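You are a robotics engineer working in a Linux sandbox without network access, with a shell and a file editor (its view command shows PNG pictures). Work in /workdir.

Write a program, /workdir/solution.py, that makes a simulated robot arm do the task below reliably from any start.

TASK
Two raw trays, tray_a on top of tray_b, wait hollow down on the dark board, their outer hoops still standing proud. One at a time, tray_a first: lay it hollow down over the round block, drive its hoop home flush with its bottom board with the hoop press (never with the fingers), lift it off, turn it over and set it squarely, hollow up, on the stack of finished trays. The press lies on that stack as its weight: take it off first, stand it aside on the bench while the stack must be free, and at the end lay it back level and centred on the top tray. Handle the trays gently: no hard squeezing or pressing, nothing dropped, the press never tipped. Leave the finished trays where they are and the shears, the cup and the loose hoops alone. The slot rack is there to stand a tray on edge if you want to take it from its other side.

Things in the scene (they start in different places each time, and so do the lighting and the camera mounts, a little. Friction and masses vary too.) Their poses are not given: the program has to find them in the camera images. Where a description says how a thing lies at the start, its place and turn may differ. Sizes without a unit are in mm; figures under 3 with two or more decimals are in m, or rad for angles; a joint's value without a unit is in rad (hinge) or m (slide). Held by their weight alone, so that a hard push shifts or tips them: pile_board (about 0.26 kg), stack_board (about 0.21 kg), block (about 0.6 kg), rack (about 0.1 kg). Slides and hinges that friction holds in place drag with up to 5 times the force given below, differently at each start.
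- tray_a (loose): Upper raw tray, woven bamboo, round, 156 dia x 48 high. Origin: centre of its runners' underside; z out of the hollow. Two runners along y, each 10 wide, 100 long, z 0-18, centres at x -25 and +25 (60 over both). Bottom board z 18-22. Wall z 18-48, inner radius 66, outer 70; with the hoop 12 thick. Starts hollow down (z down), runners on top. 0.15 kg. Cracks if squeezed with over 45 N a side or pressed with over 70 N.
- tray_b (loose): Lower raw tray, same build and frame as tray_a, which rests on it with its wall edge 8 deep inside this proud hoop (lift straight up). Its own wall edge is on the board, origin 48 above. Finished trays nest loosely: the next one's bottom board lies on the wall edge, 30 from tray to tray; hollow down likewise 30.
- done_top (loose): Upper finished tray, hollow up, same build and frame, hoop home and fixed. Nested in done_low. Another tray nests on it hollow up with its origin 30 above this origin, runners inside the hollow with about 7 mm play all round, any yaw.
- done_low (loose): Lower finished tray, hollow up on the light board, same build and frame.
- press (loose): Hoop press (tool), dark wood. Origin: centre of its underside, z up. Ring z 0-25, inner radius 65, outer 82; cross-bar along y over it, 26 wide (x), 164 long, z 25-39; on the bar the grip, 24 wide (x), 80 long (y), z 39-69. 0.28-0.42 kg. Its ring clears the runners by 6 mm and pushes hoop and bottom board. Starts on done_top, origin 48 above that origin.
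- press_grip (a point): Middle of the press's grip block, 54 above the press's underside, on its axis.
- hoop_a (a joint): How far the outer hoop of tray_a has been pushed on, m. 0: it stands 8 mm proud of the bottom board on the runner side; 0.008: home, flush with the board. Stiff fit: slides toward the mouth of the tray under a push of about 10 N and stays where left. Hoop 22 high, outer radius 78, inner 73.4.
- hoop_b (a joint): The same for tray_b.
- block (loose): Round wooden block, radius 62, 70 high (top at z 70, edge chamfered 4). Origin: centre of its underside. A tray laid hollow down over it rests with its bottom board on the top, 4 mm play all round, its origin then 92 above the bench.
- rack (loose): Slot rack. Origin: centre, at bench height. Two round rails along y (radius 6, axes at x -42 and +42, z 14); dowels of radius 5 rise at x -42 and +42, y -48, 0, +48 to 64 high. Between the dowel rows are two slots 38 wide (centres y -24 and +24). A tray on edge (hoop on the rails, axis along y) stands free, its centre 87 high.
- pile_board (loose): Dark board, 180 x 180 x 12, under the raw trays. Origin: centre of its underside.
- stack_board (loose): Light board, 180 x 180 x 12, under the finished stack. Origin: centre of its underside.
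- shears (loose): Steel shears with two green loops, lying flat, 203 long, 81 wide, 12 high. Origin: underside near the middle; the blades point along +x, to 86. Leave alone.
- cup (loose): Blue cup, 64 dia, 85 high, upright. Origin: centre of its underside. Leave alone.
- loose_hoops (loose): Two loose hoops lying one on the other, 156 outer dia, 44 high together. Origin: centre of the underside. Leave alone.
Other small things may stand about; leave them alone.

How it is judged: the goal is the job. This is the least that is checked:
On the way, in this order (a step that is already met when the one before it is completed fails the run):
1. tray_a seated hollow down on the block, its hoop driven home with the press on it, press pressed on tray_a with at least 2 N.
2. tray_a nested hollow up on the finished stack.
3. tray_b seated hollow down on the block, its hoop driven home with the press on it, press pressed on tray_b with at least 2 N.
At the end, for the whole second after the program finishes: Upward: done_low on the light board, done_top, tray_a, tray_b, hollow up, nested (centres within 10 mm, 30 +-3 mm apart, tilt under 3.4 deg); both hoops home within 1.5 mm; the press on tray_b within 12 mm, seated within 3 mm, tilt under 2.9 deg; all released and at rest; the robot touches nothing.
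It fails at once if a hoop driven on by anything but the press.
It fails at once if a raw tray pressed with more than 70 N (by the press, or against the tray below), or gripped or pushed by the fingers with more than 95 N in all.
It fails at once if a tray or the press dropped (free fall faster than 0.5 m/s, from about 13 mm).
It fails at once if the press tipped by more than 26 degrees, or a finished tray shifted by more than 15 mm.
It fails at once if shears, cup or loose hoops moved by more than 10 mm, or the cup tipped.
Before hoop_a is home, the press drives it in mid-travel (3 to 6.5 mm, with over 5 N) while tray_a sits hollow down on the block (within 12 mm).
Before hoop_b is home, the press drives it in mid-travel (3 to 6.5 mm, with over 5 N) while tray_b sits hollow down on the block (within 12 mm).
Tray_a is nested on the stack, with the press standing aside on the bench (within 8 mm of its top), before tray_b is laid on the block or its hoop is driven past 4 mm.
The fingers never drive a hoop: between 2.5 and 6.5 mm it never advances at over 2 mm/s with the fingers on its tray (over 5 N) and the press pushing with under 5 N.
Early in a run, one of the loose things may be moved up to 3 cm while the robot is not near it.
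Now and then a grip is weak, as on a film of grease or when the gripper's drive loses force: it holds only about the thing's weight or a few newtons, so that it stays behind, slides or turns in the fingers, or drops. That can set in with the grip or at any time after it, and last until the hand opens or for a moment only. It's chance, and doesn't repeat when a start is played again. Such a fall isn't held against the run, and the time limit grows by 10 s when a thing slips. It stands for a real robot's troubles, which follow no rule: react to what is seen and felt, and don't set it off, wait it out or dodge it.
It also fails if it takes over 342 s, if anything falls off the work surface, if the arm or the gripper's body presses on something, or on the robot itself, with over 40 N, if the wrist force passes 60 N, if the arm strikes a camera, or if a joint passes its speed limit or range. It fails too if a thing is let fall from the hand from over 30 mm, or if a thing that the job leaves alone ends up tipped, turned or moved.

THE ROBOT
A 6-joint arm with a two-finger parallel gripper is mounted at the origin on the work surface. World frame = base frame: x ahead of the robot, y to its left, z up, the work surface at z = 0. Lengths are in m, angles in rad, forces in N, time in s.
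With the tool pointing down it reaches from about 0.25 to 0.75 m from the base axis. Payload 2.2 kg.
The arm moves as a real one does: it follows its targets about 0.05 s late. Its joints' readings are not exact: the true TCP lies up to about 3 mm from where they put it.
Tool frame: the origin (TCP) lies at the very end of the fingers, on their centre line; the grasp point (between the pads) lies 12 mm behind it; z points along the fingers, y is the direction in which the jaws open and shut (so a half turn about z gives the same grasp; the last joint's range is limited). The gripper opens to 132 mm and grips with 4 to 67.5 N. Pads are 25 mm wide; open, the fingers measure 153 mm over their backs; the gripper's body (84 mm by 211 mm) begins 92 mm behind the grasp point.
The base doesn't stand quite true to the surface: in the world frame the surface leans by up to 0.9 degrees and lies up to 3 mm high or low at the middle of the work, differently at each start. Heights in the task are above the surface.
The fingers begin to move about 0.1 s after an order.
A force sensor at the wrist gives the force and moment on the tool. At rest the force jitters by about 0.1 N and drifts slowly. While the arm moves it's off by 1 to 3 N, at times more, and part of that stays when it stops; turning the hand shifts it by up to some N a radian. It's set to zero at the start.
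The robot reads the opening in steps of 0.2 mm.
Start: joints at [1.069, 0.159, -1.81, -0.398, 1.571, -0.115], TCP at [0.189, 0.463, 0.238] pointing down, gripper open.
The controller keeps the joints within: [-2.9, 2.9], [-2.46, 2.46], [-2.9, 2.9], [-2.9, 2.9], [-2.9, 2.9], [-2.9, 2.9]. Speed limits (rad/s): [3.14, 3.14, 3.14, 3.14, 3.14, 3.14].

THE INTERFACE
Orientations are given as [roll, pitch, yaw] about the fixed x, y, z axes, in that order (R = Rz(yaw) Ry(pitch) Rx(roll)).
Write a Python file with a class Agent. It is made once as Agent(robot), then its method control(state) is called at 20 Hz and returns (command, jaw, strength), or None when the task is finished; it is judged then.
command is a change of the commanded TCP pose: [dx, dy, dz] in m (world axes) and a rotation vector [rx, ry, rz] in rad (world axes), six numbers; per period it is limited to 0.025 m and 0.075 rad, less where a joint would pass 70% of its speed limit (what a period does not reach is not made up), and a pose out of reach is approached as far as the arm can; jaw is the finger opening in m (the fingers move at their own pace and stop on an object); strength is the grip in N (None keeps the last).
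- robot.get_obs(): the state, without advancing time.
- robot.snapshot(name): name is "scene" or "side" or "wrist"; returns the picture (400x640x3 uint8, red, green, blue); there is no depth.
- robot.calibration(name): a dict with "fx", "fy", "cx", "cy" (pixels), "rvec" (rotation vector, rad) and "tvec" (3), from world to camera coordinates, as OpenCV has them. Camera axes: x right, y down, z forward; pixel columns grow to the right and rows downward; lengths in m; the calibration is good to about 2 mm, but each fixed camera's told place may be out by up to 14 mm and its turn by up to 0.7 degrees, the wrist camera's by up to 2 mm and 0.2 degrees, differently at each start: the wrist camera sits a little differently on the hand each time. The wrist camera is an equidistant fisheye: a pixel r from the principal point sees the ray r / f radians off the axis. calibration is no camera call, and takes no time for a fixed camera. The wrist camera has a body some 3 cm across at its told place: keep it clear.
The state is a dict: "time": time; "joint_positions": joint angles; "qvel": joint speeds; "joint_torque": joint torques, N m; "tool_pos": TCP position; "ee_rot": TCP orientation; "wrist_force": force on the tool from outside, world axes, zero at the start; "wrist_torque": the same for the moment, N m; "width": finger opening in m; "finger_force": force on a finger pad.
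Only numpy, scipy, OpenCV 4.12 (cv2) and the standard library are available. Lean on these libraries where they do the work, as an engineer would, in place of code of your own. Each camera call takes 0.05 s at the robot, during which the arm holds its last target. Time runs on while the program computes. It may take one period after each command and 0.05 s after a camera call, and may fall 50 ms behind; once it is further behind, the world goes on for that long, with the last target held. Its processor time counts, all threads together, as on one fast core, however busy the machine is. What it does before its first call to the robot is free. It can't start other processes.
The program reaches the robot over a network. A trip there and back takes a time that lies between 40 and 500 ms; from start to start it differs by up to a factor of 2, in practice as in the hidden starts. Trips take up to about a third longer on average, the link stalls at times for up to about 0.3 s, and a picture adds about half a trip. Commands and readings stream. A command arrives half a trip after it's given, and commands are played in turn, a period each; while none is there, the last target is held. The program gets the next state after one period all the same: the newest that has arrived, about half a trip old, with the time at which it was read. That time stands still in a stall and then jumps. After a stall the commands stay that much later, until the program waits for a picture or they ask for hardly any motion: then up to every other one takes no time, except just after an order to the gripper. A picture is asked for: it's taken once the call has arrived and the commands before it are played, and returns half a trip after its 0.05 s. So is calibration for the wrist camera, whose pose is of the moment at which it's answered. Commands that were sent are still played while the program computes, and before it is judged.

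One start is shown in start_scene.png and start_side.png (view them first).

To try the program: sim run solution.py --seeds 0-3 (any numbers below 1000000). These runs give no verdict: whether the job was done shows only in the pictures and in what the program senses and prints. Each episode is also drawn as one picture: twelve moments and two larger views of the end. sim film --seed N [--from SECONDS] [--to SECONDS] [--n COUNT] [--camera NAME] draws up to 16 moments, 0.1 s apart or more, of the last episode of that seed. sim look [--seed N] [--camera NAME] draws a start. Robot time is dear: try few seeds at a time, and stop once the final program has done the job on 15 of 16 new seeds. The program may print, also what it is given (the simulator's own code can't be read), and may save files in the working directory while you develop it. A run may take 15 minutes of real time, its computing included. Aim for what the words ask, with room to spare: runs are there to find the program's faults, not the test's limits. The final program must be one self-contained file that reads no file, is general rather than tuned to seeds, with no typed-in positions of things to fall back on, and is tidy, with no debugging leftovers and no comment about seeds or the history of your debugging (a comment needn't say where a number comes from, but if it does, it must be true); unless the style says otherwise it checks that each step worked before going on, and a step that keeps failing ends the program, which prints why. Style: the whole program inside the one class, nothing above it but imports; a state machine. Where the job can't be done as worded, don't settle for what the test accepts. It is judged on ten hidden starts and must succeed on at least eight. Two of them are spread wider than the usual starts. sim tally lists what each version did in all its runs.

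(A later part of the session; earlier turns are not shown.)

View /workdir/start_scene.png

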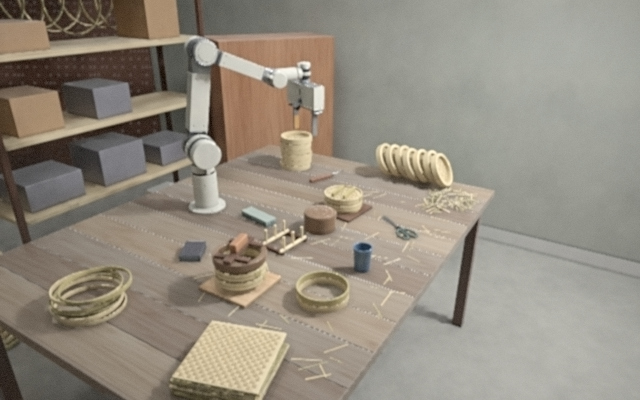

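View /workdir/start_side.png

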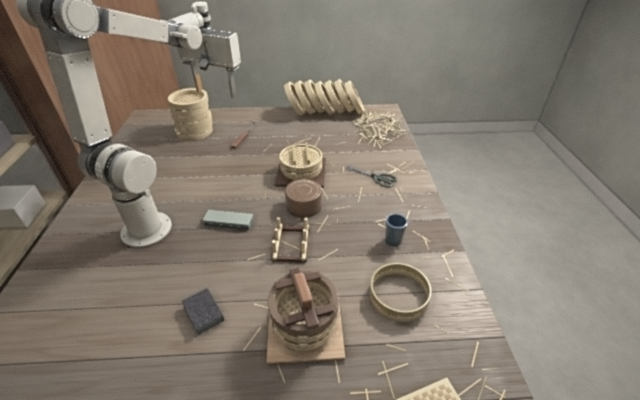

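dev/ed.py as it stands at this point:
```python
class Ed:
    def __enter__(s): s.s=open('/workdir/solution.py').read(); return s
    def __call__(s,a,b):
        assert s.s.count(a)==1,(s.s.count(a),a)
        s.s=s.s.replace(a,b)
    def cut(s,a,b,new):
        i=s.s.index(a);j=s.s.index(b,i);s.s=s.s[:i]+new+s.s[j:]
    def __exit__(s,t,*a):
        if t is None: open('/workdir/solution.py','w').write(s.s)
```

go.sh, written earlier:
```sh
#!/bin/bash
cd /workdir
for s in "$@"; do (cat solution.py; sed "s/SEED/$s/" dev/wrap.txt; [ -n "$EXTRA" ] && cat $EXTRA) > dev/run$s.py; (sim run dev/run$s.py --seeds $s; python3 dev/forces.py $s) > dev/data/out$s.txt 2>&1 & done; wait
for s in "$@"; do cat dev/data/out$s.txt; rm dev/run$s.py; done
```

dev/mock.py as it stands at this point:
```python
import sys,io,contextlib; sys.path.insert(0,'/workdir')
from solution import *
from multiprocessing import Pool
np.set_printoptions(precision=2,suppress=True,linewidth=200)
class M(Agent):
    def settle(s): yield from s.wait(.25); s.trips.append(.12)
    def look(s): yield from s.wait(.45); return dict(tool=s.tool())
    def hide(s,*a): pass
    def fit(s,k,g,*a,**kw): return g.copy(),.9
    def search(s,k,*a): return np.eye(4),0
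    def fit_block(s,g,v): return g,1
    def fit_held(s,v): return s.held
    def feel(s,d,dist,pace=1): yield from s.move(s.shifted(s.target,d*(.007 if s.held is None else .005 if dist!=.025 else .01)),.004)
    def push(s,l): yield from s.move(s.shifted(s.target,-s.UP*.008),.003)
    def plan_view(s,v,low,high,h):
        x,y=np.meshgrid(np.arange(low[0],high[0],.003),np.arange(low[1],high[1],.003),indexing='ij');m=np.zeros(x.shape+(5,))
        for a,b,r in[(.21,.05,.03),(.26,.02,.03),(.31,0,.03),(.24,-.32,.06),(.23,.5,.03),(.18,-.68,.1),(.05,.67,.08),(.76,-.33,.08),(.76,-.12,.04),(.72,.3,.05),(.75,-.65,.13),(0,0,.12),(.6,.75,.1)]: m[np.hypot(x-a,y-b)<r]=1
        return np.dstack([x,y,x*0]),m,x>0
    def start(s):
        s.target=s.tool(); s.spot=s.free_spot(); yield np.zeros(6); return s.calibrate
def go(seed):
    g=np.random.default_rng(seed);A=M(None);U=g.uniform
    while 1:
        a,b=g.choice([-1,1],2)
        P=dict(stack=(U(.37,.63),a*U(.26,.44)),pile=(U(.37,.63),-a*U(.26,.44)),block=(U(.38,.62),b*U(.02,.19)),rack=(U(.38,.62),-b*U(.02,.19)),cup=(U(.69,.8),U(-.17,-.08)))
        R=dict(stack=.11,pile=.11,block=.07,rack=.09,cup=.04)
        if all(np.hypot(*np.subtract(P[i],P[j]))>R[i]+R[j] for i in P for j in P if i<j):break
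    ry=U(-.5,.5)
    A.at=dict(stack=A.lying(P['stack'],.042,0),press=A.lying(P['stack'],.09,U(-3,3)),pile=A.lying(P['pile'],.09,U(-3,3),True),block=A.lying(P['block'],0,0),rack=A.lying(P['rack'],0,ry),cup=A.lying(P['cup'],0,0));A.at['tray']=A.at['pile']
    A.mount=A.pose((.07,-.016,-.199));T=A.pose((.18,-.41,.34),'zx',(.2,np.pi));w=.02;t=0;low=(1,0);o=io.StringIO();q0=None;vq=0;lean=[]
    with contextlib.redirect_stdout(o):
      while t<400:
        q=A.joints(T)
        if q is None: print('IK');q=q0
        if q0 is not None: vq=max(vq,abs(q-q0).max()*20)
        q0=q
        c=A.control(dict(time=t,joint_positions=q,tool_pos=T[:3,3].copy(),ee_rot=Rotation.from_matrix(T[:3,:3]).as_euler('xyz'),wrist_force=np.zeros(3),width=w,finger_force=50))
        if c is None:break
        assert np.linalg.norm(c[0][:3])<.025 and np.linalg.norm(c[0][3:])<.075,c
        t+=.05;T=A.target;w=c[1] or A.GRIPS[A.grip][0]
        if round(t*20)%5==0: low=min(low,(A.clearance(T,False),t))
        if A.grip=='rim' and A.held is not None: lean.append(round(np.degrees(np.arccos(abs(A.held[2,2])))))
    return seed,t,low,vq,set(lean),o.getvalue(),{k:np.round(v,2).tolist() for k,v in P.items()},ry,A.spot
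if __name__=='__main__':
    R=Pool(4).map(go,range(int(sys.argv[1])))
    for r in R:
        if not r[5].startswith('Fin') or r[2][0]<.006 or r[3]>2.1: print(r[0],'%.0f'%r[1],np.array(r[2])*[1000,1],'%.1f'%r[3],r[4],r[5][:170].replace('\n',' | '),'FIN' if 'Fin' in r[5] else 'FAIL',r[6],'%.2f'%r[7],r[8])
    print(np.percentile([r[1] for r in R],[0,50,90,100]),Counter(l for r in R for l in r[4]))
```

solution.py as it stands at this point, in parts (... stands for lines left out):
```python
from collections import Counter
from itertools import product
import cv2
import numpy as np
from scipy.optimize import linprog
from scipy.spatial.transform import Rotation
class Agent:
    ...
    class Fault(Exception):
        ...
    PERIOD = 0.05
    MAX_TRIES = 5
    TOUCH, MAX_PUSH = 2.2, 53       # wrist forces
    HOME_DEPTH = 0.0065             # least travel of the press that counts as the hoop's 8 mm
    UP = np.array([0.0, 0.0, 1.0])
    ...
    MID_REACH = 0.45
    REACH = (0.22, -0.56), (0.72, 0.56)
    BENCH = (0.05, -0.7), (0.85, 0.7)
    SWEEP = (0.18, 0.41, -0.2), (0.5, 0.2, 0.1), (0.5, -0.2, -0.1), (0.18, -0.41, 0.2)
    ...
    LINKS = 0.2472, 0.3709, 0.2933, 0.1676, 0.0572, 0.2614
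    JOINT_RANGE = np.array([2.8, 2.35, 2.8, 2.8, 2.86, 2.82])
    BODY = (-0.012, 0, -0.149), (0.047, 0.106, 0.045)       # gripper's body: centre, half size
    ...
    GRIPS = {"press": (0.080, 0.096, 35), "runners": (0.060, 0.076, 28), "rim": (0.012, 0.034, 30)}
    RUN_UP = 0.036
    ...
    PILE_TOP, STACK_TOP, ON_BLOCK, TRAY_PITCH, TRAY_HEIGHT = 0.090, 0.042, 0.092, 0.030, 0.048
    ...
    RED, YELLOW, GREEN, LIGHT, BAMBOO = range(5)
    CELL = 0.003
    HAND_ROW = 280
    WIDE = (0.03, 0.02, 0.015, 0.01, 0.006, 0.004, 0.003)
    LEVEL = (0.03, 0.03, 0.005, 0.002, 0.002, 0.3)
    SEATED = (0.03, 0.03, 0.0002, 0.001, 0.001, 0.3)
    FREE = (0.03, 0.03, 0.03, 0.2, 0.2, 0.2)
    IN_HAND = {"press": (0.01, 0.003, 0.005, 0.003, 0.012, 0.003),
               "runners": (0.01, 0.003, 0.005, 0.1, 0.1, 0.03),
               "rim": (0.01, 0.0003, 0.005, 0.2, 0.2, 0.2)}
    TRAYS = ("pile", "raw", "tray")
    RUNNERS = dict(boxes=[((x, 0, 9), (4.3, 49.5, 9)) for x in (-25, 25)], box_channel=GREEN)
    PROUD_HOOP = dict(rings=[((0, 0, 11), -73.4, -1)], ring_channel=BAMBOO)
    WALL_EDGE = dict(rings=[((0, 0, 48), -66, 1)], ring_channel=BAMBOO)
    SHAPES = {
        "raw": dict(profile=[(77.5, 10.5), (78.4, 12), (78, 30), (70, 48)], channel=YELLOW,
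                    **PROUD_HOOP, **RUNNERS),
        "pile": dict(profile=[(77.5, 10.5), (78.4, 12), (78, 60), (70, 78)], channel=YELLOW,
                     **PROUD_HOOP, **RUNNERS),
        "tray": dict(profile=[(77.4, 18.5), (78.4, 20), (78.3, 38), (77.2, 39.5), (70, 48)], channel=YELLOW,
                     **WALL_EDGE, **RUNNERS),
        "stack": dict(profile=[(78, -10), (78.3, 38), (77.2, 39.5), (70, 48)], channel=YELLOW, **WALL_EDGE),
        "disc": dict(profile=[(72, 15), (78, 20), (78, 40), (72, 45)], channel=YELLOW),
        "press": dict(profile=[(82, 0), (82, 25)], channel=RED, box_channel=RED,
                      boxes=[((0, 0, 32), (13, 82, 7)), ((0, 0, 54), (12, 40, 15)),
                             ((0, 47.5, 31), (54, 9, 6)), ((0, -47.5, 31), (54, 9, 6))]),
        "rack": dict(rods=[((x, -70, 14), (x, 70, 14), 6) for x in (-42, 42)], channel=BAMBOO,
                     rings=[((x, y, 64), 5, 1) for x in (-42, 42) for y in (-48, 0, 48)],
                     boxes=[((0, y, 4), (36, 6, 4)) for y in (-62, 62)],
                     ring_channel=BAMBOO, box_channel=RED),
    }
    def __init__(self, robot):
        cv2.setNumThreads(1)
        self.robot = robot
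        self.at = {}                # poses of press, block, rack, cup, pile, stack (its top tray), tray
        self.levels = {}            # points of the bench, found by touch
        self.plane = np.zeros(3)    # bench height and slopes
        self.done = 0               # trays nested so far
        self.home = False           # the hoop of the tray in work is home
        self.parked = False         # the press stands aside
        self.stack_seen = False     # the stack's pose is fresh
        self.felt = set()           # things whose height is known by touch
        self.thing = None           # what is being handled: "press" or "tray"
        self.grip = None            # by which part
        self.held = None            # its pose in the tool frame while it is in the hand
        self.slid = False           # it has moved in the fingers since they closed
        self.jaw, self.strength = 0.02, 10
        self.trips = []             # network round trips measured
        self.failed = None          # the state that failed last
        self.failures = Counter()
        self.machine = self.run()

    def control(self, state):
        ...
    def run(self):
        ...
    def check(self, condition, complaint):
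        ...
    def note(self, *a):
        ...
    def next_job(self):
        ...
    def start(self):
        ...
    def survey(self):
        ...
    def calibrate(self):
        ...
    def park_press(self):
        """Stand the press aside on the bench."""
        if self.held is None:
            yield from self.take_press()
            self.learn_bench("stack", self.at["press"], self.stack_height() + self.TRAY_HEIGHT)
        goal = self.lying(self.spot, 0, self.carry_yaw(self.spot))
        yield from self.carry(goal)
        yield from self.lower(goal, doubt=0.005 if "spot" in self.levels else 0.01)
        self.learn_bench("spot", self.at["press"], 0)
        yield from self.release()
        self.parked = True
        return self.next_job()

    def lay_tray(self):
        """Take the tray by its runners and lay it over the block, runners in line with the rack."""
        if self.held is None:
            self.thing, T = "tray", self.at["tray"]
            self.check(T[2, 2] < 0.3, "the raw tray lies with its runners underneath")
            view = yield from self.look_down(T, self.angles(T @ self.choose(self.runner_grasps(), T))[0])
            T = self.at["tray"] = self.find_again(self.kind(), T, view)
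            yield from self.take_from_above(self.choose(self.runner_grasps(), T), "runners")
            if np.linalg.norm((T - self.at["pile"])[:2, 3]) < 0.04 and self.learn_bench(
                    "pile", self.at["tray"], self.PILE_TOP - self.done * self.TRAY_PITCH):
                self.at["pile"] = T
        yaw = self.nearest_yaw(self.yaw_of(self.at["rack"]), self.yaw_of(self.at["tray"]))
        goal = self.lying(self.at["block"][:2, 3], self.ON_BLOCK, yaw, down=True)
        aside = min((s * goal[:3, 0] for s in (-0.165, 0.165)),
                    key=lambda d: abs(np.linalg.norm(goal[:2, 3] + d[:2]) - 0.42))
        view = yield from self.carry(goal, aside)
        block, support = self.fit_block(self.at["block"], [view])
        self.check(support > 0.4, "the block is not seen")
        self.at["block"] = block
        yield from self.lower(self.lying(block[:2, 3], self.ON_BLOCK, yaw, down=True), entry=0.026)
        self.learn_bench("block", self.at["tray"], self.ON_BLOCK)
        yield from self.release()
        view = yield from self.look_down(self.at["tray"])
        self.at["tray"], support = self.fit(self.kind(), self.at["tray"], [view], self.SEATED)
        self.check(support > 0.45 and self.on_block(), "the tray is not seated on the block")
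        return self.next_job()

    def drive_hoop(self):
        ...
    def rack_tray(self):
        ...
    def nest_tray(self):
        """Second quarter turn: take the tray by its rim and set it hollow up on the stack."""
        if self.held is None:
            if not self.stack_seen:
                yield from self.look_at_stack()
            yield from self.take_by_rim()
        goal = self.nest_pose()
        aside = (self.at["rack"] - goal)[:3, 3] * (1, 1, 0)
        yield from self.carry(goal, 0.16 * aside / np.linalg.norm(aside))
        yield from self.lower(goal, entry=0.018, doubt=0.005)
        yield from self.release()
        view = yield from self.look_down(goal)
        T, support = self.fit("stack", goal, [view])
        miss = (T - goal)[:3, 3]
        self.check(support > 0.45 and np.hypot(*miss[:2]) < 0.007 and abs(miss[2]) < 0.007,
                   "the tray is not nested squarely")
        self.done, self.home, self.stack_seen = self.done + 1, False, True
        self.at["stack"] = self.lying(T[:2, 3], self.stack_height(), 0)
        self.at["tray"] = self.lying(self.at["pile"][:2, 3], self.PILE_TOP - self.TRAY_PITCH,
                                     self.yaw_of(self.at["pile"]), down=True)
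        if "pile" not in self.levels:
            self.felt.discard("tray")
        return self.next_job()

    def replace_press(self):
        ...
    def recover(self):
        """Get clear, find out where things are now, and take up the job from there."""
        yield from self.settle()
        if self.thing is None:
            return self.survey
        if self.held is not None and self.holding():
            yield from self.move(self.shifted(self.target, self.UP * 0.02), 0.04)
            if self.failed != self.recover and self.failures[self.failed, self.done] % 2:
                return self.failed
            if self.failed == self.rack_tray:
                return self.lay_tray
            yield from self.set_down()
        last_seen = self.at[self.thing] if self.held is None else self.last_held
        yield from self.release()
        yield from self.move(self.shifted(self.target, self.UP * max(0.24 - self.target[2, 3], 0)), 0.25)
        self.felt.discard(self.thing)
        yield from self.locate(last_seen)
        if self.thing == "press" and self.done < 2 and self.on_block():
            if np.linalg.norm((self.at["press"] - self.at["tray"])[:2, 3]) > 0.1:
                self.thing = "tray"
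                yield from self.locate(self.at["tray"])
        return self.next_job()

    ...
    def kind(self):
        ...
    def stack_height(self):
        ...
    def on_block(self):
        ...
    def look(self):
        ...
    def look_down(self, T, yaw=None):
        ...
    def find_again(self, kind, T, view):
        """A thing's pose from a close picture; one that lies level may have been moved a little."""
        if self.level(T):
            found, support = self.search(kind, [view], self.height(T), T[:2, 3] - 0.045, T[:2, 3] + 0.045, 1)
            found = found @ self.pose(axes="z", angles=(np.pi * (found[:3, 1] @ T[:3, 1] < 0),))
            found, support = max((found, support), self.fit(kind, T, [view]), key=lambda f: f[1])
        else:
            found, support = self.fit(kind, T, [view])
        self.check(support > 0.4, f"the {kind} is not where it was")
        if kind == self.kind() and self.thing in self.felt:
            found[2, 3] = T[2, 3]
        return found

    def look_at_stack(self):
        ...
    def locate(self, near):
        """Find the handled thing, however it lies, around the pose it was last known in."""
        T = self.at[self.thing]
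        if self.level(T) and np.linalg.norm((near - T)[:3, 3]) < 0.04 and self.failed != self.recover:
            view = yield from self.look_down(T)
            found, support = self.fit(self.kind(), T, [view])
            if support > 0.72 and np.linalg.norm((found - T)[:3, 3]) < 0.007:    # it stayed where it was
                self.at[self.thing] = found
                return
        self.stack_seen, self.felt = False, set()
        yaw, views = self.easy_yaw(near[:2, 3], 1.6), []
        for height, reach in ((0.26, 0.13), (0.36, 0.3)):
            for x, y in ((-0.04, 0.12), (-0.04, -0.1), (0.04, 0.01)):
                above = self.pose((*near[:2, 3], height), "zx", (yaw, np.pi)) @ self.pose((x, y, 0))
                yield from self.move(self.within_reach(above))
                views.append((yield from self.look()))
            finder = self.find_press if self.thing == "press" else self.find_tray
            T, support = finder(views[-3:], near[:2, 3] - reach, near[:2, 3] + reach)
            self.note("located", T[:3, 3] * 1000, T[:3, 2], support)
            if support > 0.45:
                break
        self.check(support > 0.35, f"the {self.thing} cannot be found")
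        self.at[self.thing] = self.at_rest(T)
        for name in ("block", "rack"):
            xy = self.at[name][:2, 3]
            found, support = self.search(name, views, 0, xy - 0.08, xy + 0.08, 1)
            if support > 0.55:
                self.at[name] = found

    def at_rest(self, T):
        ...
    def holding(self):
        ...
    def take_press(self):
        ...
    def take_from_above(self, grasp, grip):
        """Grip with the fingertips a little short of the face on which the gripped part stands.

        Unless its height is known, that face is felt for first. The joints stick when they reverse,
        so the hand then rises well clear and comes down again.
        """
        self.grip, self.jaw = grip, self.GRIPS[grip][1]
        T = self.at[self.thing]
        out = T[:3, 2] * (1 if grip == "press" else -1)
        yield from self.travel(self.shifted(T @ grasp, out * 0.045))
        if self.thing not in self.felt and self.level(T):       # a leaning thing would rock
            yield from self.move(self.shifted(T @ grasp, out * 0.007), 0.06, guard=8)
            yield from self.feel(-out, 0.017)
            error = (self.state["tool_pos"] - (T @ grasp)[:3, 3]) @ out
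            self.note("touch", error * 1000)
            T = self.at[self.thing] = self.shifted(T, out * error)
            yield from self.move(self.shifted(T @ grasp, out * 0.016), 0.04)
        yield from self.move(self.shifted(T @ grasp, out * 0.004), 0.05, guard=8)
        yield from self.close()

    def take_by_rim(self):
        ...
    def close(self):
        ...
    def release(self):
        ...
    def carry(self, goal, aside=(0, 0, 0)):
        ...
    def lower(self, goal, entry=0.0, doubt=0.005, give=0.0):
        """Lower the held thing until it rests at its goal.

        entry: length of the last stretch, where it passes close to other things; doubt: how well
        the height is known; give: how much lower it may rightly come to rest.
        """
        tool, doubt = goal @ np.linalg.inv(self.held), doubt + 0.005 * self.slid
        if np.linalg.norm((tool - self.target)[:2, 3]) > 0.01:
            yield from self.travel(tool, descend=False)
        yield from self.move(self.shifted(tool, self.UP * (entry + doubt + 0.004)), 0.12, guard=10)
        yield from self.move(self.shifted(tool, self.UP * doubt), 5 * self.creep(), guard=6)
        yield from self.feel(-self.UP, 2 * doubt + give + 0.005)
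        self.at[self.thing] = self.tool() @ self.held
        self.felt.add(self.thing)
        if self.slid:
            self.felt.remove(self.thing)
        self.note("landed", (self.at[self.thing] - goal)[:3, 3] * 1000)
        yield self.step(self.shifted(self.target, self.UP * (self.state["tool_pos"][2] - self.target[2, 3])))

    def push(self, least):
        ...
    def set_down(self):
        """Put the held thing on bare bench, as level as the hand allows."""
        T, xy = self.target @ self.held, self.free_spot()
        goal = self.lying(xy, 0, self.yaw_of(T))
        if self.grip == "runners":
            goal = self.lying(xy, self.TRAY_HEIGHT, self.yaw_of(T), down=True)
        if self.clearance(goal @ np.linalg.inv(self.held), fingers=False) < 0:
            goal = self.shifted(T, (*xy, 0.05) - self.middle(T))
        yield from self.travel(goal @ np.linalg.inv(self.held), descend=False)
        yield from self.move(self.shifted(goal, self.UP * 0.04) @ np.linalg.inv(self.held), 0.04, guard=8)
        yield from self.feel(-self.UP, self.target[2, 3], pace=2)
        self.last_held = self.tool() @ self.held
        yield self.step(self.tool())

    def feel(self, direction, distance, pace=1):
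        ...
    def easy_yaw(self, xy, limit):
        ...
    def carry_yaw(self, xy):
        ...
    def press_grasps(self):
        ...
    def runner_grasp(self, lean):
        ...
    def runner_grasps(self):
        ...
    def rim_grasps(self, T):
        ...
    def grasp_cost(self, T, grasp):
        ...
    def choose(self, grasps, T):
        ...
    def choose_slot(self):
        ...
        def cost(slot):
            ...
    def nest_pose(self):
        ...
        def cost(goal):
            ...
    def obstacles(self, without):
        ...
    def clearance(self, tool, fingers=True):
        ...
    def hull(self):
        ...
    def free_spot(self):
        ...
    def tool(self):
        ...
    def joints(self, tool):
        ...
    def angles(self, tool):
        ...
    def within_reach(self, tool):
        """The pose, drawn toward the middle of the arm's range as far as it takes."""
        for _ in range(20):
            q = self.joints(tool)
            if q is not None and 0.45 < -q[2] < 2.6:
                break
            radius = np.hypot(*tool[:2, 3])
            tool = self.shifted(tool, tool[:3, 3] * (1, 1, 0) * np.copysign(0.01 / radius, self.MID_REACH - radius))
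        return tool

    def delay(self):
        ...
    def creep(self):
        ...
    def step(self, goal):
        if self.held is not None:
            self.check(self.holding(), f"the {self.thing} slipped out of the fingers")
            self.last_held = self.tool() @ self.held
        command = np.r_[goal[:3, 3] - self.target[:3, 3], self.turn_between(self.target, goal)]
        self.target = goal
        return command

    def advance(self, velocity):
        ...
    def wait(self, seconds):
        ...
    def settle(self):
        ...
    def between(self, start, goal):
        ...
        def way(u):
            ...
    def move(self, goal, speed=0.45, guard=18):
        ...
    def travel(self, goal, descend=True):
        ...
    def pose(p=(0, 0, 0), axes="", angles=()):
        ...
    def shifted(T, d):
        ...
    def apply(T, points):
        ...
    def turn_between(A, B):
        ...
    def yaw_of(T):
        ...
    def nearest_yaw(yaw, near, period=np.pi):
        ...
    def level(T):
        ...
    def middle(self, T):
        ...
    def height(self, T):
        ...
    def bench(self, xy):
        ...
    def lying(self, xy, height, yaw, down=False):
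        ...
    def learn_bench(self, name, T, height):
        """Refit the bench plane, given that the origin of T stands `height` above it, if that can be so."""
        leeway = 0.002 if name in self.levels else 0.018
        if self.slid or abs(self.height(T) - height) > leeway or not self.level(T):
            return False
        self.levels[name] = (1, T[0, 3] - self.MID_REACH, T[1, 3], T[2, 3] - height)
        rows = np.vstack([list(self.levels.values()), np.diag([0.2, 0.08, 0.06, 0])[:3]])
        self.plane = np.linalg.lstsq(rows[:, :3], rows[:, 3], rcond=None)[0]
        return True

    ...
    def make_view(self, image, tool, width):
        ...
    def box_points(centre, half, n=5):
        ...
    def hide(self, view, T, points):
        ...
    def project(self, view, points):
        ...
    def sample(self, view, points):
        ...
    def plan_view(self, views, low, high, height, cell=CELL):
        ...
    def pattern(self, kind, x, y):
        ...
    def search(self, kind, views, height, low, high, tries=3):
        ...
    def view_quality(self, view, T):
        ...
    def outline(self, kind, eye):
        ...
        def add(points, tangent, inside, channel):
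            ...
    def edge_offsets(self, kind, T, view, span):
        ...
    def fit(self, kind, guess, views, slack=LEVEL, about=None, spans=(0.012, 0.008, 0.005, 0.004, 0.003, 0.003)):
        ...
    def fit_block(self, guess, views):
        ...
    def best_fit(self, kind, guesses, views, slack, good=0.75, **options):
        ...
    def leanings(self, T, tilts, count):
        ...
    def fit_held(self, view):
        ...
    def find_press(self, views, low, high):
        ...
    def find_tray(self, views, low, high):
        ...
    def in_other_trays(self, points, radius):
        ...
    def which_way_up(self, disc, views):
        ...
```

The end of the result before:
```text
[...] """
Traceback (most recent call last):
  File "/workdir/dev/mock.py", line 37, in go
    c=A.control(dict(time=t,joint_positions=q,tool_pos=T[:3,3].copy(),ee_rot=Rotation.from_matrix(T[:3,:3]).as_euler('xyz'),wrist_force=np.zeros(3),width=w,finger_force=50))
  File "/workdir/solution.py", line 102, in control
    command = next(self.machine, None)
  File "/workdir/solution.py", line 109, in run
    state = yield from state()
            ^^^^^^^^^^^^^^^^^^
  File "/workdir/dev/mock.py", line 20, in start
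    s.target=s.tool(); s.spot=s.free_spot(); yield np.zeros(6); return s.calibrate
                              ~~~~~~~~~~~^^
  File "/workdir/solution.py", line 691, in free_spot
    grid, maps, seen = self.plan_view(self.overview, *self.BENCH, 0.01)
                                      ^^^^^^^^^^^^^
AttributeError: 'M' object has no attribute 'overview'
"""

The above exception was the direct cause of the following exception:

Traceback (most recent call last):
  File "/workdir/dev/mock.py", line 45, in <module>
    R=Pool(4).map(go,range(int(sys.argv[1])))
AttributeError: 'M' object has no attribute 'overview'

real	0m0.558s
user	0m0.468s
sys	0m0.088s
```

```bash
cd /workdir/dev; python3 - <<'E'
from ed import Ed
with Ed() as r:
    r('''        self.felt.add(self.thing)
        if self.slid:
            self.felt.remove(self.thing)
''','')
    r("self.felt = set()           # things whose height is known by touch","self.felt = {}              # whether a thing's height is known by touch")
    r('self.learn_bench("spot"','self.felt["press"] = self.learn_bench("spot"')
    r('self.learn_bench("block"','self.felt["tray"] = self.learn_bench("block"')
    r('''        if "pile" not in self.levels:
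            self.felt.discard("tray")
''','''        self.felt["tray"] = "pile" in self.levels
''')
    r("self.felt.discard(self.thing)","self.felt[self.thing] = False")
    r("False, set()","False, {}")
    r("self.thing in self.felt","self.felt.get(self.thing)")
    r("self.thing not in self.felt and self.level(T):       #","self.level(T) and not self.felt.get(self.thing):     #")
    r("0.002 if name in self.levels else","0.002 if name in self.levels or len(self.levels) > 2 else")
    r('''            self.last_held = self.tool() @ self.held
        command''','''            self.last_held = self.tool() @ self.held
            self.slid |= self.state["finger_force"] < 0.6 * self.GRIPS[self.grip][2]
        command''')
    r("it has moved in the fingers","it may have moved in the fingers")
E
sed -i 's/^class M(Agent):/class M(Agent):\n    overview=None/' mock.py; time OMP_NUM_THREADS=1 python3 mock.py 160
```

```text
multiprocessing.pool.RemoteTraceback: 
"""
Traceback (most recent call last):
  File "/workdir/dev/mock.py", line 38, in go
    c=A.control(dict(time=t,joint_positions=q,tool_pos=T[:3,3].copy(),ee_rot=Rotation.from_matrix(T[:3,:3]).as_euler('xyz'),wrist_force=np.zeros(3),width=w,finger_force=50))
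  File "/workdir/solution.py", line 102, in control
    command = next(self.machine, None)
  File "/workdir/solution.py", line 109, in run
    state = yield from state()
            ^^^^^^^^^^^^^^^^^^
  File "/workdir/solution.py", line 334, in recover
    yield from self.locate(last_seen)
  File "/workdir/solution.py", line 409, in locate
    T, support = finder(views[-3:], near[:2, 3] - reach, near[:2, 3] + reach)
                 ~~~~~~^^^^^^^^^^^^^^^^^^^^^^^^^^^^^^^^^^^^^^^^^^^^^^^^^^^^^^
  File "/workdir/solution.py", line 1157, in find_tray
    patch = (cv2.blur(view["maps"][..., self.YELLOW], (5, 5)) > 0.07) | (view["mask"] == 0)
                      ~~~~^^^^^^^^
KeyError: 'maps'
"""

The above exception was the direct cause of the following exception:

Traceback (most recent call last):
  File "/workdir/dev/mock.py", line 46, in <module>
    R=Pool(4).map(go,range(int(sys.argv[1])))
KeyError: 'maps'

real	0m54.547s
user	3m19.378s
sys	0m0.981s
```

```bash
cd /workdir/dev; sed -i 's/^    overview=None/    overview=None\n    def find_tray(s,*a): return s.last_held,.9\n    find_press=find_tray/' mock.py; time OMP_NUM_THREADS=1 python3 mock.py 160
```

```text
17 206 [15.43 89.25] 1.7 {20} 161 s, nest_tray: a pose is out of reach | 172 s, nest_tray: a pose is out of reach | 183 s, nest_tray: a pose is out of reach | 194 s, nest_tray: a pose is out of reach | 206 s, FAIL {'stack': [0.49, -0.43], 'pile': [0.58, 0.33], 'block': [0.43, 0.08], 'rack': [0.59, -0.08], 'cup': [0.8, -0.12]} -0.26 [ 0.34 -0.16]
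24 198 [ -0.85 151.  ] 1.7 {30} Finished: both trays are on the stack, under the press. |  FIN {'stack': [0.48, -0.36], 'pile': [0.5, 0.36], 'block': [0.52, -0.17], 'rack': [0.4, 0.15], 'cup': [0.78, -0.11]} -0.09 [0.61 0.05]
32 207 [ -1.34 157.25] 1.7 {35} Finished: both trays are on the stack, under the press. |  FIN {'stack': [0.54, 0.36], 'pile': [0.63, -0.34], 'block': [0.45, 0.15], 'rack': [0.57, -0.14], 'cup': [0.79, -0.16]} 0.43 [0.25 0.26]
36 132 [54.66 72.25] 1.6 set() 87 s, nest_tray: a pose is out of reach | 98 s, nest_tray: a pose is out of reach | 110 s, nest_tray: a pose is out of reach | 121 s, nest_tray: a pose is out of reach | 132 s, n FAIL {'stack': [0.47, -0.42], 'pile': [0.47, 0.38], 'block': [0.5, -0.11], 'rack': [0.59, 0.06], 'cup': [0.71, -0.14]} -0.09 [0.34 0.16]
38 204 [ -1.34 155.  ] 1.7 {20} Finished: both trays are on the stack, under the press. |  FIN {'stack': [0.43, -0.39], 'pile': [0.53, 0.43], 'block': [0.39, -0.16], 'rack': [0.5, 0.09], 'cup': [0.74, -0.16]} -0.43 [0.27 0.23]
41 192 [ -1.34 147.  ] 1.6 {30} Finished: both trays are on the stack, under the press. |  FIN {'stack': [0.57, 0.28], 'pile': [0.59, -0.41], 'block': [0.46, 0.11], 'rack': [0.52, -0.08], 'cup': [0.76, -0.1]} 0.36 [0.28 0.24]
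42 227 [ 13.9  101.25] 1.5 {30} 81 s, nest_tray: a pose is out of reach | 83 s, recover: a pose is out of reach | 85 s, recover: a pose is out of reach | 87 s, recover: a pose is out of reach | 175 s, nest_tray FIN {'stack': [0.54, -0.41], 'pile': [0.49, 0.3], 'block': [0.51, 0.03], 'rack': [0.58, -0.13], 'cup': [0.77, -0.14]} 0.47 [ 0.34 -0.15]
46 196 [ -1.34 150.5 ] 1.5 {20} Finished: both trays are on the stack, under the press. |  FIN {'stack': [0.39, 0.31], 'pile': [0.53, -0.43], 'block': [0.4, 0.13], 'rack': [0.57, -0.11], 'cup': [0.77, -0.09]} -0.00 [0.63 0.14]
72 198 [ -1.34 152.  ] 1.6 {25} Finished: both trays are on the stack, under the press. |  FIN {'stack': [0.37, 0.3], 'pile': [0.4, -0.39], 'block': [0.45, 0.12], 'rack': [0.39, -0.07], 'cup': [0.79, -0.09]} -0.15 [ 0.59 -0.2 ]
74 233 [ 15.58 103.5 ] 1.7 {35} 85 s, nest_tray: a pose is out of reach | 86 s, recover: a pose is out of reach | 88 s, recover: a pose is out of reach | 90 s, recover: a pose is out of reach | 181 s, nest_tray FIN {'stack': [0.51, -0.38], 'pile': [0.54, 0.36], 'block': [0.51, 0.02], 'rack': [0.56, -0.18], 'cup': [0.78, -0.12]} 0.46 [0.33 0.17]
79 107 [55.   44.75] 1.7 set() 71 s, rack_tray: a pose is out of reach | 80 s, rack_tray: a pose is out of reach | 89 s, rack_tray: a pose is out of reach | 98 s, rack_tray: a pose is out of reach | 107 s, rac FAIL {'stack': [0.61, 0.36], 'pile': [0.43, -0.38], 'block': [0.38, 0.11], 'rack': [0.58, -0.11], 'cup': [0.8, -0.08]} -0.45 [0.38 0.34]
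90 203 [17.35 90.  ] 1.7 {25} 164 s, nest_tray: a pose is out of reach | 174 s, nest_tray: a pose is out of reach | 183 s, nest_tray: a pose is out of reach | 193 s, nest_tray: a pose is out of reach | 203 s, FAIL {'stack': [0.55, 0.35], 'pile': [0.48, -0.39], 'block': [0.41, -0.14], 'rack': [0.59, 0.09], 'cup': [0.69, -0.16]} 0.34 [0.33 0.17]
91 192 [ -1.34 146.5 ] 1.7 {30} Finished: both trays are on the stack, under the press. |  FIN {'stack': [0.51, 0.31], 'pile': [0.47, -0.4], 'block': [0.55, 0.11], 'rack': [0.48, -0.04], 'cup': [0.75, -0.12]} 0.50 [0.32 0.19]
92 121 [ 34.81 112.  ] 1.7 {45} 86 s, nest_tray: the way is out of reach | 102 s, nest_tray: the tray cannot be put in place as it is held | 114 s, recover: a pose is out of reach | 116 s, recover: a pose is  FAIL {'stack': [0.37, 0.28], 'pile': [0.52, -0.43], 'block': [0.59, -0.05], 'rack': [0.62, 0.19], 'cup': [0.71, -0.11]} -0.39 [ 0.38 -0.15]
93 203 [  1.82 154.75] 1.7 {30} Finished: both trays are on the stack, under the press. |  FIN {'stack': [0.51, 0.34], 'pile': [0.48, -0.38], 'block': [0.39, 0.19], 'rack': [0.49, -0.15], 'cup': [0.69, -0.08]} 0.50 [0.2  0.31]
95 236 [ 14.3 107. ] 1.7 {25} 87 s, nest_tray: a pose is out of reach | 89 s, recover: a pose is out of reach | 91 s, recover: a pose is out of reach | 184 s, nest_tray: a pose is out of reach | 186 s, recove FIN {'stack': [0.44, -0.4], 'pile': [0.46, 0.41], 'block': [0.51, -0.07], 'rack': [0.56, 0.13], 'cup': [0.73, -0.17]} -0.42 [0.3 0.2]
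103 205 [13.76 90.25] 1.5 {25} 165 s, nest_tray: a pose is out of reach | 175 s, nest_tray: a pose is out of reach | 185 s, nest_tray: a pose is out of reach | 195 s, nest_tray: a pose is out of reach | 205 s, FAIL {'stack': [0.62, 0.38], 'pile': [0.53, -0.32], 'block': [0.42, -0.02], 'rack': [0.57, 0.1], 'cup': [0.8, -0.17]} 0.35 [0.31 0.18]
108 201 [  0.82 152.75] 1.7 {20} Finished: both trays are on the stack, under the press. |  FIN {'stack': [0.6, -0.33], 'pile': [0.57, 0.38], 'block': [0.59, -0.11], 'rack': [0.45, 0.16], 'cup': [0.73, -0.14]} -0.35 [ 0.37 -0.18]
122 205 [ -1.34 158.25] 1.7 {20} Finished: both trays are on the stack, under the press. |  FIN {'stack': [0.42, 0.33], 'pile': [0.42, -0.41], 'block': [0.5, 0.15], 'rack': [0.4, -0.17], 'cup': [0.79, -0.17]} 0.14 [0.19 0.3 ]
149 234 [ -1.34 169.25] 1.7 {20} 87 s, nest_tray: a pose is out of reach | 88 s, recover: a pose is out of reach | 90 s, recover: a pose is out of reach | 183 s, nest_tray: a pose is out of reach | 185 s, recove FIN {'stack': [0.44, -0.3], 'pile': [0.56, 0.34], 'block': [0.43, -0.1], 'rack': [0.62, 0.14], 'cup': [0.74, -0.09]} -0.36 [0.35 0.16]
154 230 [ 13.9  102.75] 1.6 {30} 83 s, nest_tray: a pose is out of reach | 85 s, recover: a pose is out of reach | 87 s, recover: a pose is out of reach | 88 s, recover: a pose is out of reach | 179 s, nest_tray FIN {'stack': [0.59, -0.34], 'pile': [0.37, 0.41], 'block': [0.56, 0.06], 'rack': [0.6, -0.11], 'cup': [0.76, -0.1]} 0.43 [ 0.34 -0.15]
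157 229 [ 13.9  198.25] 1.7 {30} 71 s, rack_tray: a pose is out of reach | 83 s, nest_tray: a pose is out of reach | 85 s, recover: a pose is out of reach | 87 s, recover: a pose is out of reach | 166 s, rack_tr FIN {'stack': [0.59, -0.33], 'pile': [0.42, 0.32], 'block': [0.6, -0.02], 'rack': [0.55, 0.17], 'cup': [0.76, -0.15]} -0.43 [ 0.42 -0.17]
159 202 [ -1.34 154.  ] 1.7 {20} Finished: both trays are on the stack, under the press. |  FIN {'stack': [0.41, -0.34], 'pile': [0.49, 0.36], 'block': [0.56, -0.18], 'rack': [0.55, 0.04], 'cup': [0.79, -0.1]} -0.27 [0.31 0.17]
[106.55 197.43 204.42 235.8 ] Counter({20: 102, 25: 33, 30: 27, 35: 4, 40: 1, 45: 1})

real	1m7.270s
user	4m21.226s
sys	0m1.130s
```

```bash
cd /workdir/dev; python3 - <<'E'
from ed import Ed
with Ed() as r:
    r('''        q = self.joints(tool)
        if tool[2, 2] > -0.32 or tool[2, 0] < -0.75 or q is None:
            return np.inf
        room = min(self.clearance(tool), self.clearance(tool @ self.pose((0, 0, -self.RUN_UP))))
''','''        back = tool @ self.pose((0, 0, -self.RUN_UP))
        q, raised = self.joints(tool), self.joints(self.shifted(back, self.UP * (0.23 - back[2, 3])))
        if tool[2, 2] > -0.32 or tool[2, 0] < -0.75 or q is None or raised is None:
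            return np.inf
        room = min(self.clearance(tool), self.clearance(back))
''')
    r('''                + 4 * max(abs(q[2]) - 2.3, 0) + 0.05''','''                + 4 * max(abs(q[2]) - 2.3, 0.8 - abs(raised[2]), 0)
                + 0.05''')
    r('''that leaves most room for taking it by the rim."""''','''that leaves the hand most room, from block to rim grip."""''')
    r('''            T = self.at["rack"] @ slot
            return (self.grasp_cost(T, self.runner_grasp(np.pi / 4))
''','''            T, slant = self.at["rack"] @ slot, self.runner_grasp(np.pi / 4)
            return (self.grasp_cost(self.facing(self.at["tray"], T[:3, 2]), slant) + self.grasp_cost(T, slant)
''')
    r('''T @ self.pose(axes="z", angles=(np.pi * (T[:3, 1] @ mouth < 0),))''','self.facing(T, mouth)')
    r('''found @ self.pose(axes="z", angles=(np.pi * (found[:3, 1] @ T[:3, 1] < 0),))''','self.facing(found, T[:3, 1])')
    r("facing = self.pose(self.middle","before = self.pose(self.middle");r("within_reach(facing)","within_reach(before)")
    r('''    def middle(self''','''    def facing(self, T, direction):
        """Of a thing's two like poses, half a turn apart, the one whose y axis is along a direction."""
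        return T if T[:3, 1] @ direction >= 0 else T @ self.pose(axes="z", angles=(np.pi,))

    def middle(self''')
    r("abs(bend) > 0.97","abs(bend) > 0.99")
E
time OMP_NUM_THREADS=1 python3 mock.py 320
```

```text
13 108 [39.61 70.75] 1.7 {45} 103 s, nest_tray: a pose is out of reach | 104 s, recover: a pose is out of reach | 105 s, recover: a pose is out of reach | 106 s, recover: a pose is out of reach | 107 s, recov FAIL {'stack': [0.39, -0.34], 'pile': [0.58, 0.33], 'block': [0.5, 0.04], 'rack': [0.58, -0.1], 'cup': [0.72, -0.1]} 0.48 [0.31 0.17]
28 223 [ 49.66 200.75] 1.5 {45} 86 s, nest_tray: the way is out of reach | 176 s, nest_tray: the way is out of reach | Finished: both trays are on the stack, under the press. |  FIN {'stack': [0.6, 0.4], 'pile': [0.38, -0.27], 'block': [0.46, 0.17], 'rack': [0.61, -0.11], 'cup': [0.78, -0.14]} 0.32 [0.25 0.26]
92 273 [ 23.86 227.75] 1.7 {0, 45} 86 s, nest_tray: the way is out of reach | 102 s, nest_tray: the tray cannot be put in place as it is held | 202 s, nest_tray: the way is out of reach | 218 s, nest_tray: the t FIN {'stack': [0.37, 0.28], 'pile': [0.52, -0.43], 'block': [0.59, -0.05], 'rack': [0.62, 0.19], 'cup': [0.71, -0.11]} -0.39 [ 0.38 -0.15]
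93 203 [  1.82 154.75] 1.7 {30} Finished: both trays are on the stack, under the press. |  FIN {'stack': [0.51, 0.34], 'pile': [0.48, -0.38], 'block': [0.39, 0.19], 'rack': [0.49, -0.15], 'cup': [0.69, -0.08]} 0.50 [0.2  0.31]
108 201 [  0.82 152.75] 1.7 {20} Finished: both trays are on the stack, under the press. |  FIN {'stack': [0.6, -0.33], 'pile': [0.57, 0.38], 'block': [0.59, -0.11], 'rack': [0.45, 0.16], 'cup': [0.73, -0.14]} -0.35 [ 0.37 -0.18]
149 222 [48.66 72.75] 1.7 {45} 85 s, nest_tray: the way is out of reach | 175 s, nest_tray: the way is out of reach | Finished: both trays are on the stack, under the press. |  FIN {'stack': [0.44, -0.3], 'pile': [0.56, 0.34], 'block': [0.43, -0.1], 'rack': [0.62, 0.14], 'cup': [0.74, -0.09]} -0.36 [0.35 0.16]
256 233 [14.2 92. ] 1.7 {25} 195 s, replace_press: a pose is out of reach | 196 s, replace_press: a pose is out of reach | Finished: both trays are on the stack, under the press. |  FIN {'stack': [0.63, -0.44], 'pile': [0.49, 0.29], 'block': [0.46, 0.06], 'rack': [0.61, -0.12], 'cup': [0.79, -0.12]} 0.26 [ 0.34 -0.15]
264 221 [ 49.66 200.75] 1.7 {45} 83 s, nest_tray: the way is out of reach | 176 s, nest_tray: the way is out of reach | Finished: both trays are on the stack, under the press. |  FIN {'stack': [0.49, -0.32], 'pile': [0.38, 0.35], 'block': [0.41, -0.12], 'rack': [0.6, 0.17], 'cup': [0.78, -0.17]} -0.42 [ 0.3  -0.49]
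[108.4  196.63 202.26 273.3 ] Counter({20: 194, 25: 76, 30: 67, 45: 15, 35: 12, 40: 1, 0: 1})

real	1m57.859s
user	7m45.479s
sys	0m1.914s
```

```bash
cd /workdir/dev; python3 - <<'E'
from ed import Ed
with Ed() as r:
    r("self.move(self.shifted(self.target, self.UP * 0.02), 0.04)","self.move(self.within_reach(self.shifted(self.target, self.UP * 0.02)), 0.04)")
    r('''        yield from self.move(self.shifted(self.target, self.UP * max(0.24 - self.target[2, 3], 0)), 0.25)
''','''        clear = self.shifted(self.target, self.UP * max(0.24 - self.target[2, 3], 0))
        yield from self.move(self.within_reach(clear), 0.25)
''')
    r("0.45 < -q[2] < 2.6:","0.35 < -q[2] < 2.7:")
E
cat > d2.txt <<'E'

Logged = Agent
class Agent(Logged):
    def rim_grasps(s,T):
        G=super().rim_grasps(T)
        return [g for g in G if abs(g[2,2])<(0.83 if s.done==0 else 0.72)] or G
E
sed "s|PLANHERE|[('rack_tray/lower',3),('nest_tray/carry',6),('rack_tray/carry',34)]|" drop.txt > d1.txt; sed -i 's/+.008,c/+.02,c/' d1.txt
cd ..; (EXTRA=dev/d1.txt dev/go.sh 19 > a.txt & EXTRA=dev/d2.txt dev/go.sh 26 > c.txt &  dev/go.sh 28 > b.txt; wait); cat a.txt b.txt | grep -v -E " grip 0| held \[|drag"; cat c.txt
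```

```text
seed 19: stopped at 94.97 s: the force at the wrist passed 60 N (94.97 s, 1.01 s of it while the program computed)
  peaks (forces smoothed over 0.04 s; joint_speed as a share of its limit): {'wrist_N': 60.33, 'joint_speed': 0.53}
  printed:
    7.5 spot 0.1302 [0.25 0.25]
    12.9 mount [-0.11  1.17] {'rack': [468.0, -88.0], 'block': [487.0, 102.0], 'pile': [494.0, 290.0], 'press': [536.0, -293.0], 'cup': [770.0, -139.0], 'stack': [536.0, -293.0], 'tray': [494.0, 290.0]}
    19.4 touch 0.1913
    33.8 landed [ 0.66  0.15 -0.17]
    41.6 touch 1.0366
    51.8 landed [ 0.58 -0.08  0.87]
    67.2 landed [ 0.57  0.03 -1.43]
    71.6 pressed 1.4338 7.1473 -0.3145
    79.2 landed [0.43 0.2  0.03]
    94.4 TEST DROP rack_tray/lower/move
    95 s, rack_tray: something is in the way
seed 19 drawn, picture: /workdir/pics/film_27_19.png
1 run
forces 19 20s 9N park_press/take_press/take_from_above; 25s 8N park_press/carry/travel; 25s 10N park_press/carry/travel | finger max on tray 28
seed 28: ran (221.82 s, 1.72 s of it while the program computed)
  peaks (forces smoothed over 0.04 s; joint_speed as a share of its limit): {'wrist_N': 24.78, 'joint_speed': 0.54}
  printed:
    7.8 spot 0.1215 [ 0.32 -0.16]
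    13.7 mount [1.59 0.35] {'rack': [490.0, 95.0], 'block': [516.0, -63.0], 'pile': [575.0, -339.0], 'press': [421.0, 332.0], 'cup': [812.0, -151.0], 'stack': [421.0, 332.0], 'tray': [575.0, -339.0]}
    17.0 touch 5.6203
    29.8 landed [0.45 0.02 1.55]
    37.4 touch 1.9685
    49.1 landed [ 0.58  0.35 -0.34]
    63.3 landed [ 0.69 -0.11  0.61]
    68.5 pressed 0 7.3743 -0.6962
    76.7 landed [0.41 0.22 0.01]
    97.3 landed [0.35 0.19 1.69]
    115.5 landed [0.25 0.37 0.74]
    133.7 landed [0.48 0.12 0.34]
    148.4 landed [ 0.73 -0.11  0.01]
    153.4 pressed 0 7.1003 -0.2303
    161.6 landed [ 0.31  0.16 -0.  ]
    180.1 landed [ 0.41 -0.    3.04]
    198.1 landed [0.41 0.34 1.11]
    217.5 landed [ 0.78  0.4  -3.13]
    Finished: both trays are on the stack, under the press.
    trip 0.158299999999997 done 2
seed 28 drawn, picture: /workdir/pics/film_26_28.png
1 run
forces 28 38s 8N lay_tray/take_from_above/move; 69s 25N drive_hoop/push/advance; 77s 13N park_press/release/wait; 134s 8N lay_tray/release/wait; 154s 24N drive_hoop/push/advance | finger max on tray 30
seed 26: ran (239.05 s, 1.48 s of it while the program computed)
  peaks (forces smoothed over 0.04 s; joint_speed as a share of its limit): {'wrist_N': 21.62, 'joint_speed': 0.53}
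  printed:
    7.7 spot 0.1302 [0.27 0.25]
    13.1 mount [-1.04  0.83] {'rack': [505.0, -125.0], 'block': [480.0, 161.0], 'pile': [498.0, -345.0], 'press': [516.0, 377.0], 'cup': [722.0, -154.0], 'stack': [516.0, 377.0], 'tray': [498.0, -345.0]}
    17.4 touch 2.3924
    19.8 grip 0.08 34.9602
    22.5 held [-1.3   0.31  0.  ] [ 0.   -0.    0.03]
    29.2 landed [0.57 0.28 0.55]
    37.4 touch 0.6964
    39.8 grip 0.0598 27.958
    43.9 held [-1.1 -0.4  0. ] [0.   0.   0.01]
    49.3 landed [ 0.63  0.27 -0.02]
    56.6 grip 0.0798 34.9937
    60.4 held [-1.21 -0.29  0.  ] [ 0.   -0.    0.03]
    63.7 landed [ 0.43  0.24 -0.29]
    68.1 drag [2.5  8.04 8.23 8.14 8.3  8.29] [-4.87 -1.52 18.92]
    68.6 pressed 0.2876 7.2964 0.1397
    71.9 held [0.21 0.2  0.  ] [ 0.   -0.    0.02]
    77.0 landed [0.26 0.2  0.  ]
    88.1 grip 0.06 5.7679
    88 s, rack_tray: the grip is weak
    101.4 touch -2.1529
    103.7 grip 0.0598 27.9454
    108.0 held [-0.16 -0.21 -0.  ] [ 0.   -0.    0.12]
    114.9 landed [ 0.43 -0.09 -1.75]
    124.0 grip 0.0114 28.6786
    128.1 held [ 0.45  0.72 -4.32] [-2.18  1.55 -0.37]
    132.9 landed [ 0.6   0.17 -0.64]
    142.4 grip 0.0598 27.9991
    146.8 held [-1.04 -0.25 -0.01] [-0.    0.   -0.01]
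    152.5 landed [ 0.64  0.17 -0.21]
    159.8 grip 0.0798 34.9883
    163.6 held [-0.68 -0.37  0.  ] [ 0.   -0.    0.03]
    167.0 landed [ 0.49 -0.07 -0.04]
    171.7 drag [3.13 7.97 7.97 8.18 7.95 7.97] [-4.67 -1.83 18.01]
    172.2 pressed 0.0412 7.3427 -2.186
    175.3 held [0.15 0.32 0.  ] [ 0.   -0.    0.02]
    180.2 landed [0.19 0.09 0.01]
    189.8 grip 0.0596 27.9831
    193.6 held [-0.33 -0.9   0.  ] [ 0.    0.   -0.01]
    200.2 landed [ 0.41  0.08 -0.33]
    210.3 grip 0.0115 30.5087
    214.6 held [ 0.83 -1.98 -7.84] [6.73 2.91 0.06]
    219.4 landed [0.25 0.13 4.66]
    227.6 grip 0.0798 34.9988
    232.2 held [ 0.36 -0.   -0.  ] [-0. -0. -0.]
    234.7 landed [0.22 0.23 0.61]
    Finished: both trays are on the stack, under the press.
    trip 0.13329999999999842 done 2
seed 26 drawn, picture: /workdir/pics/film_28_26.png
1 run
forces 26 18s 9N park_press/take_press/take_from_above; 69s 22N drive_hoop/push/advance; 77s 10N park_press/release/wait; 172s 21N drive_hoop/push/advance; 181s 9N park_press/release/wait | finger max on tray 31
```

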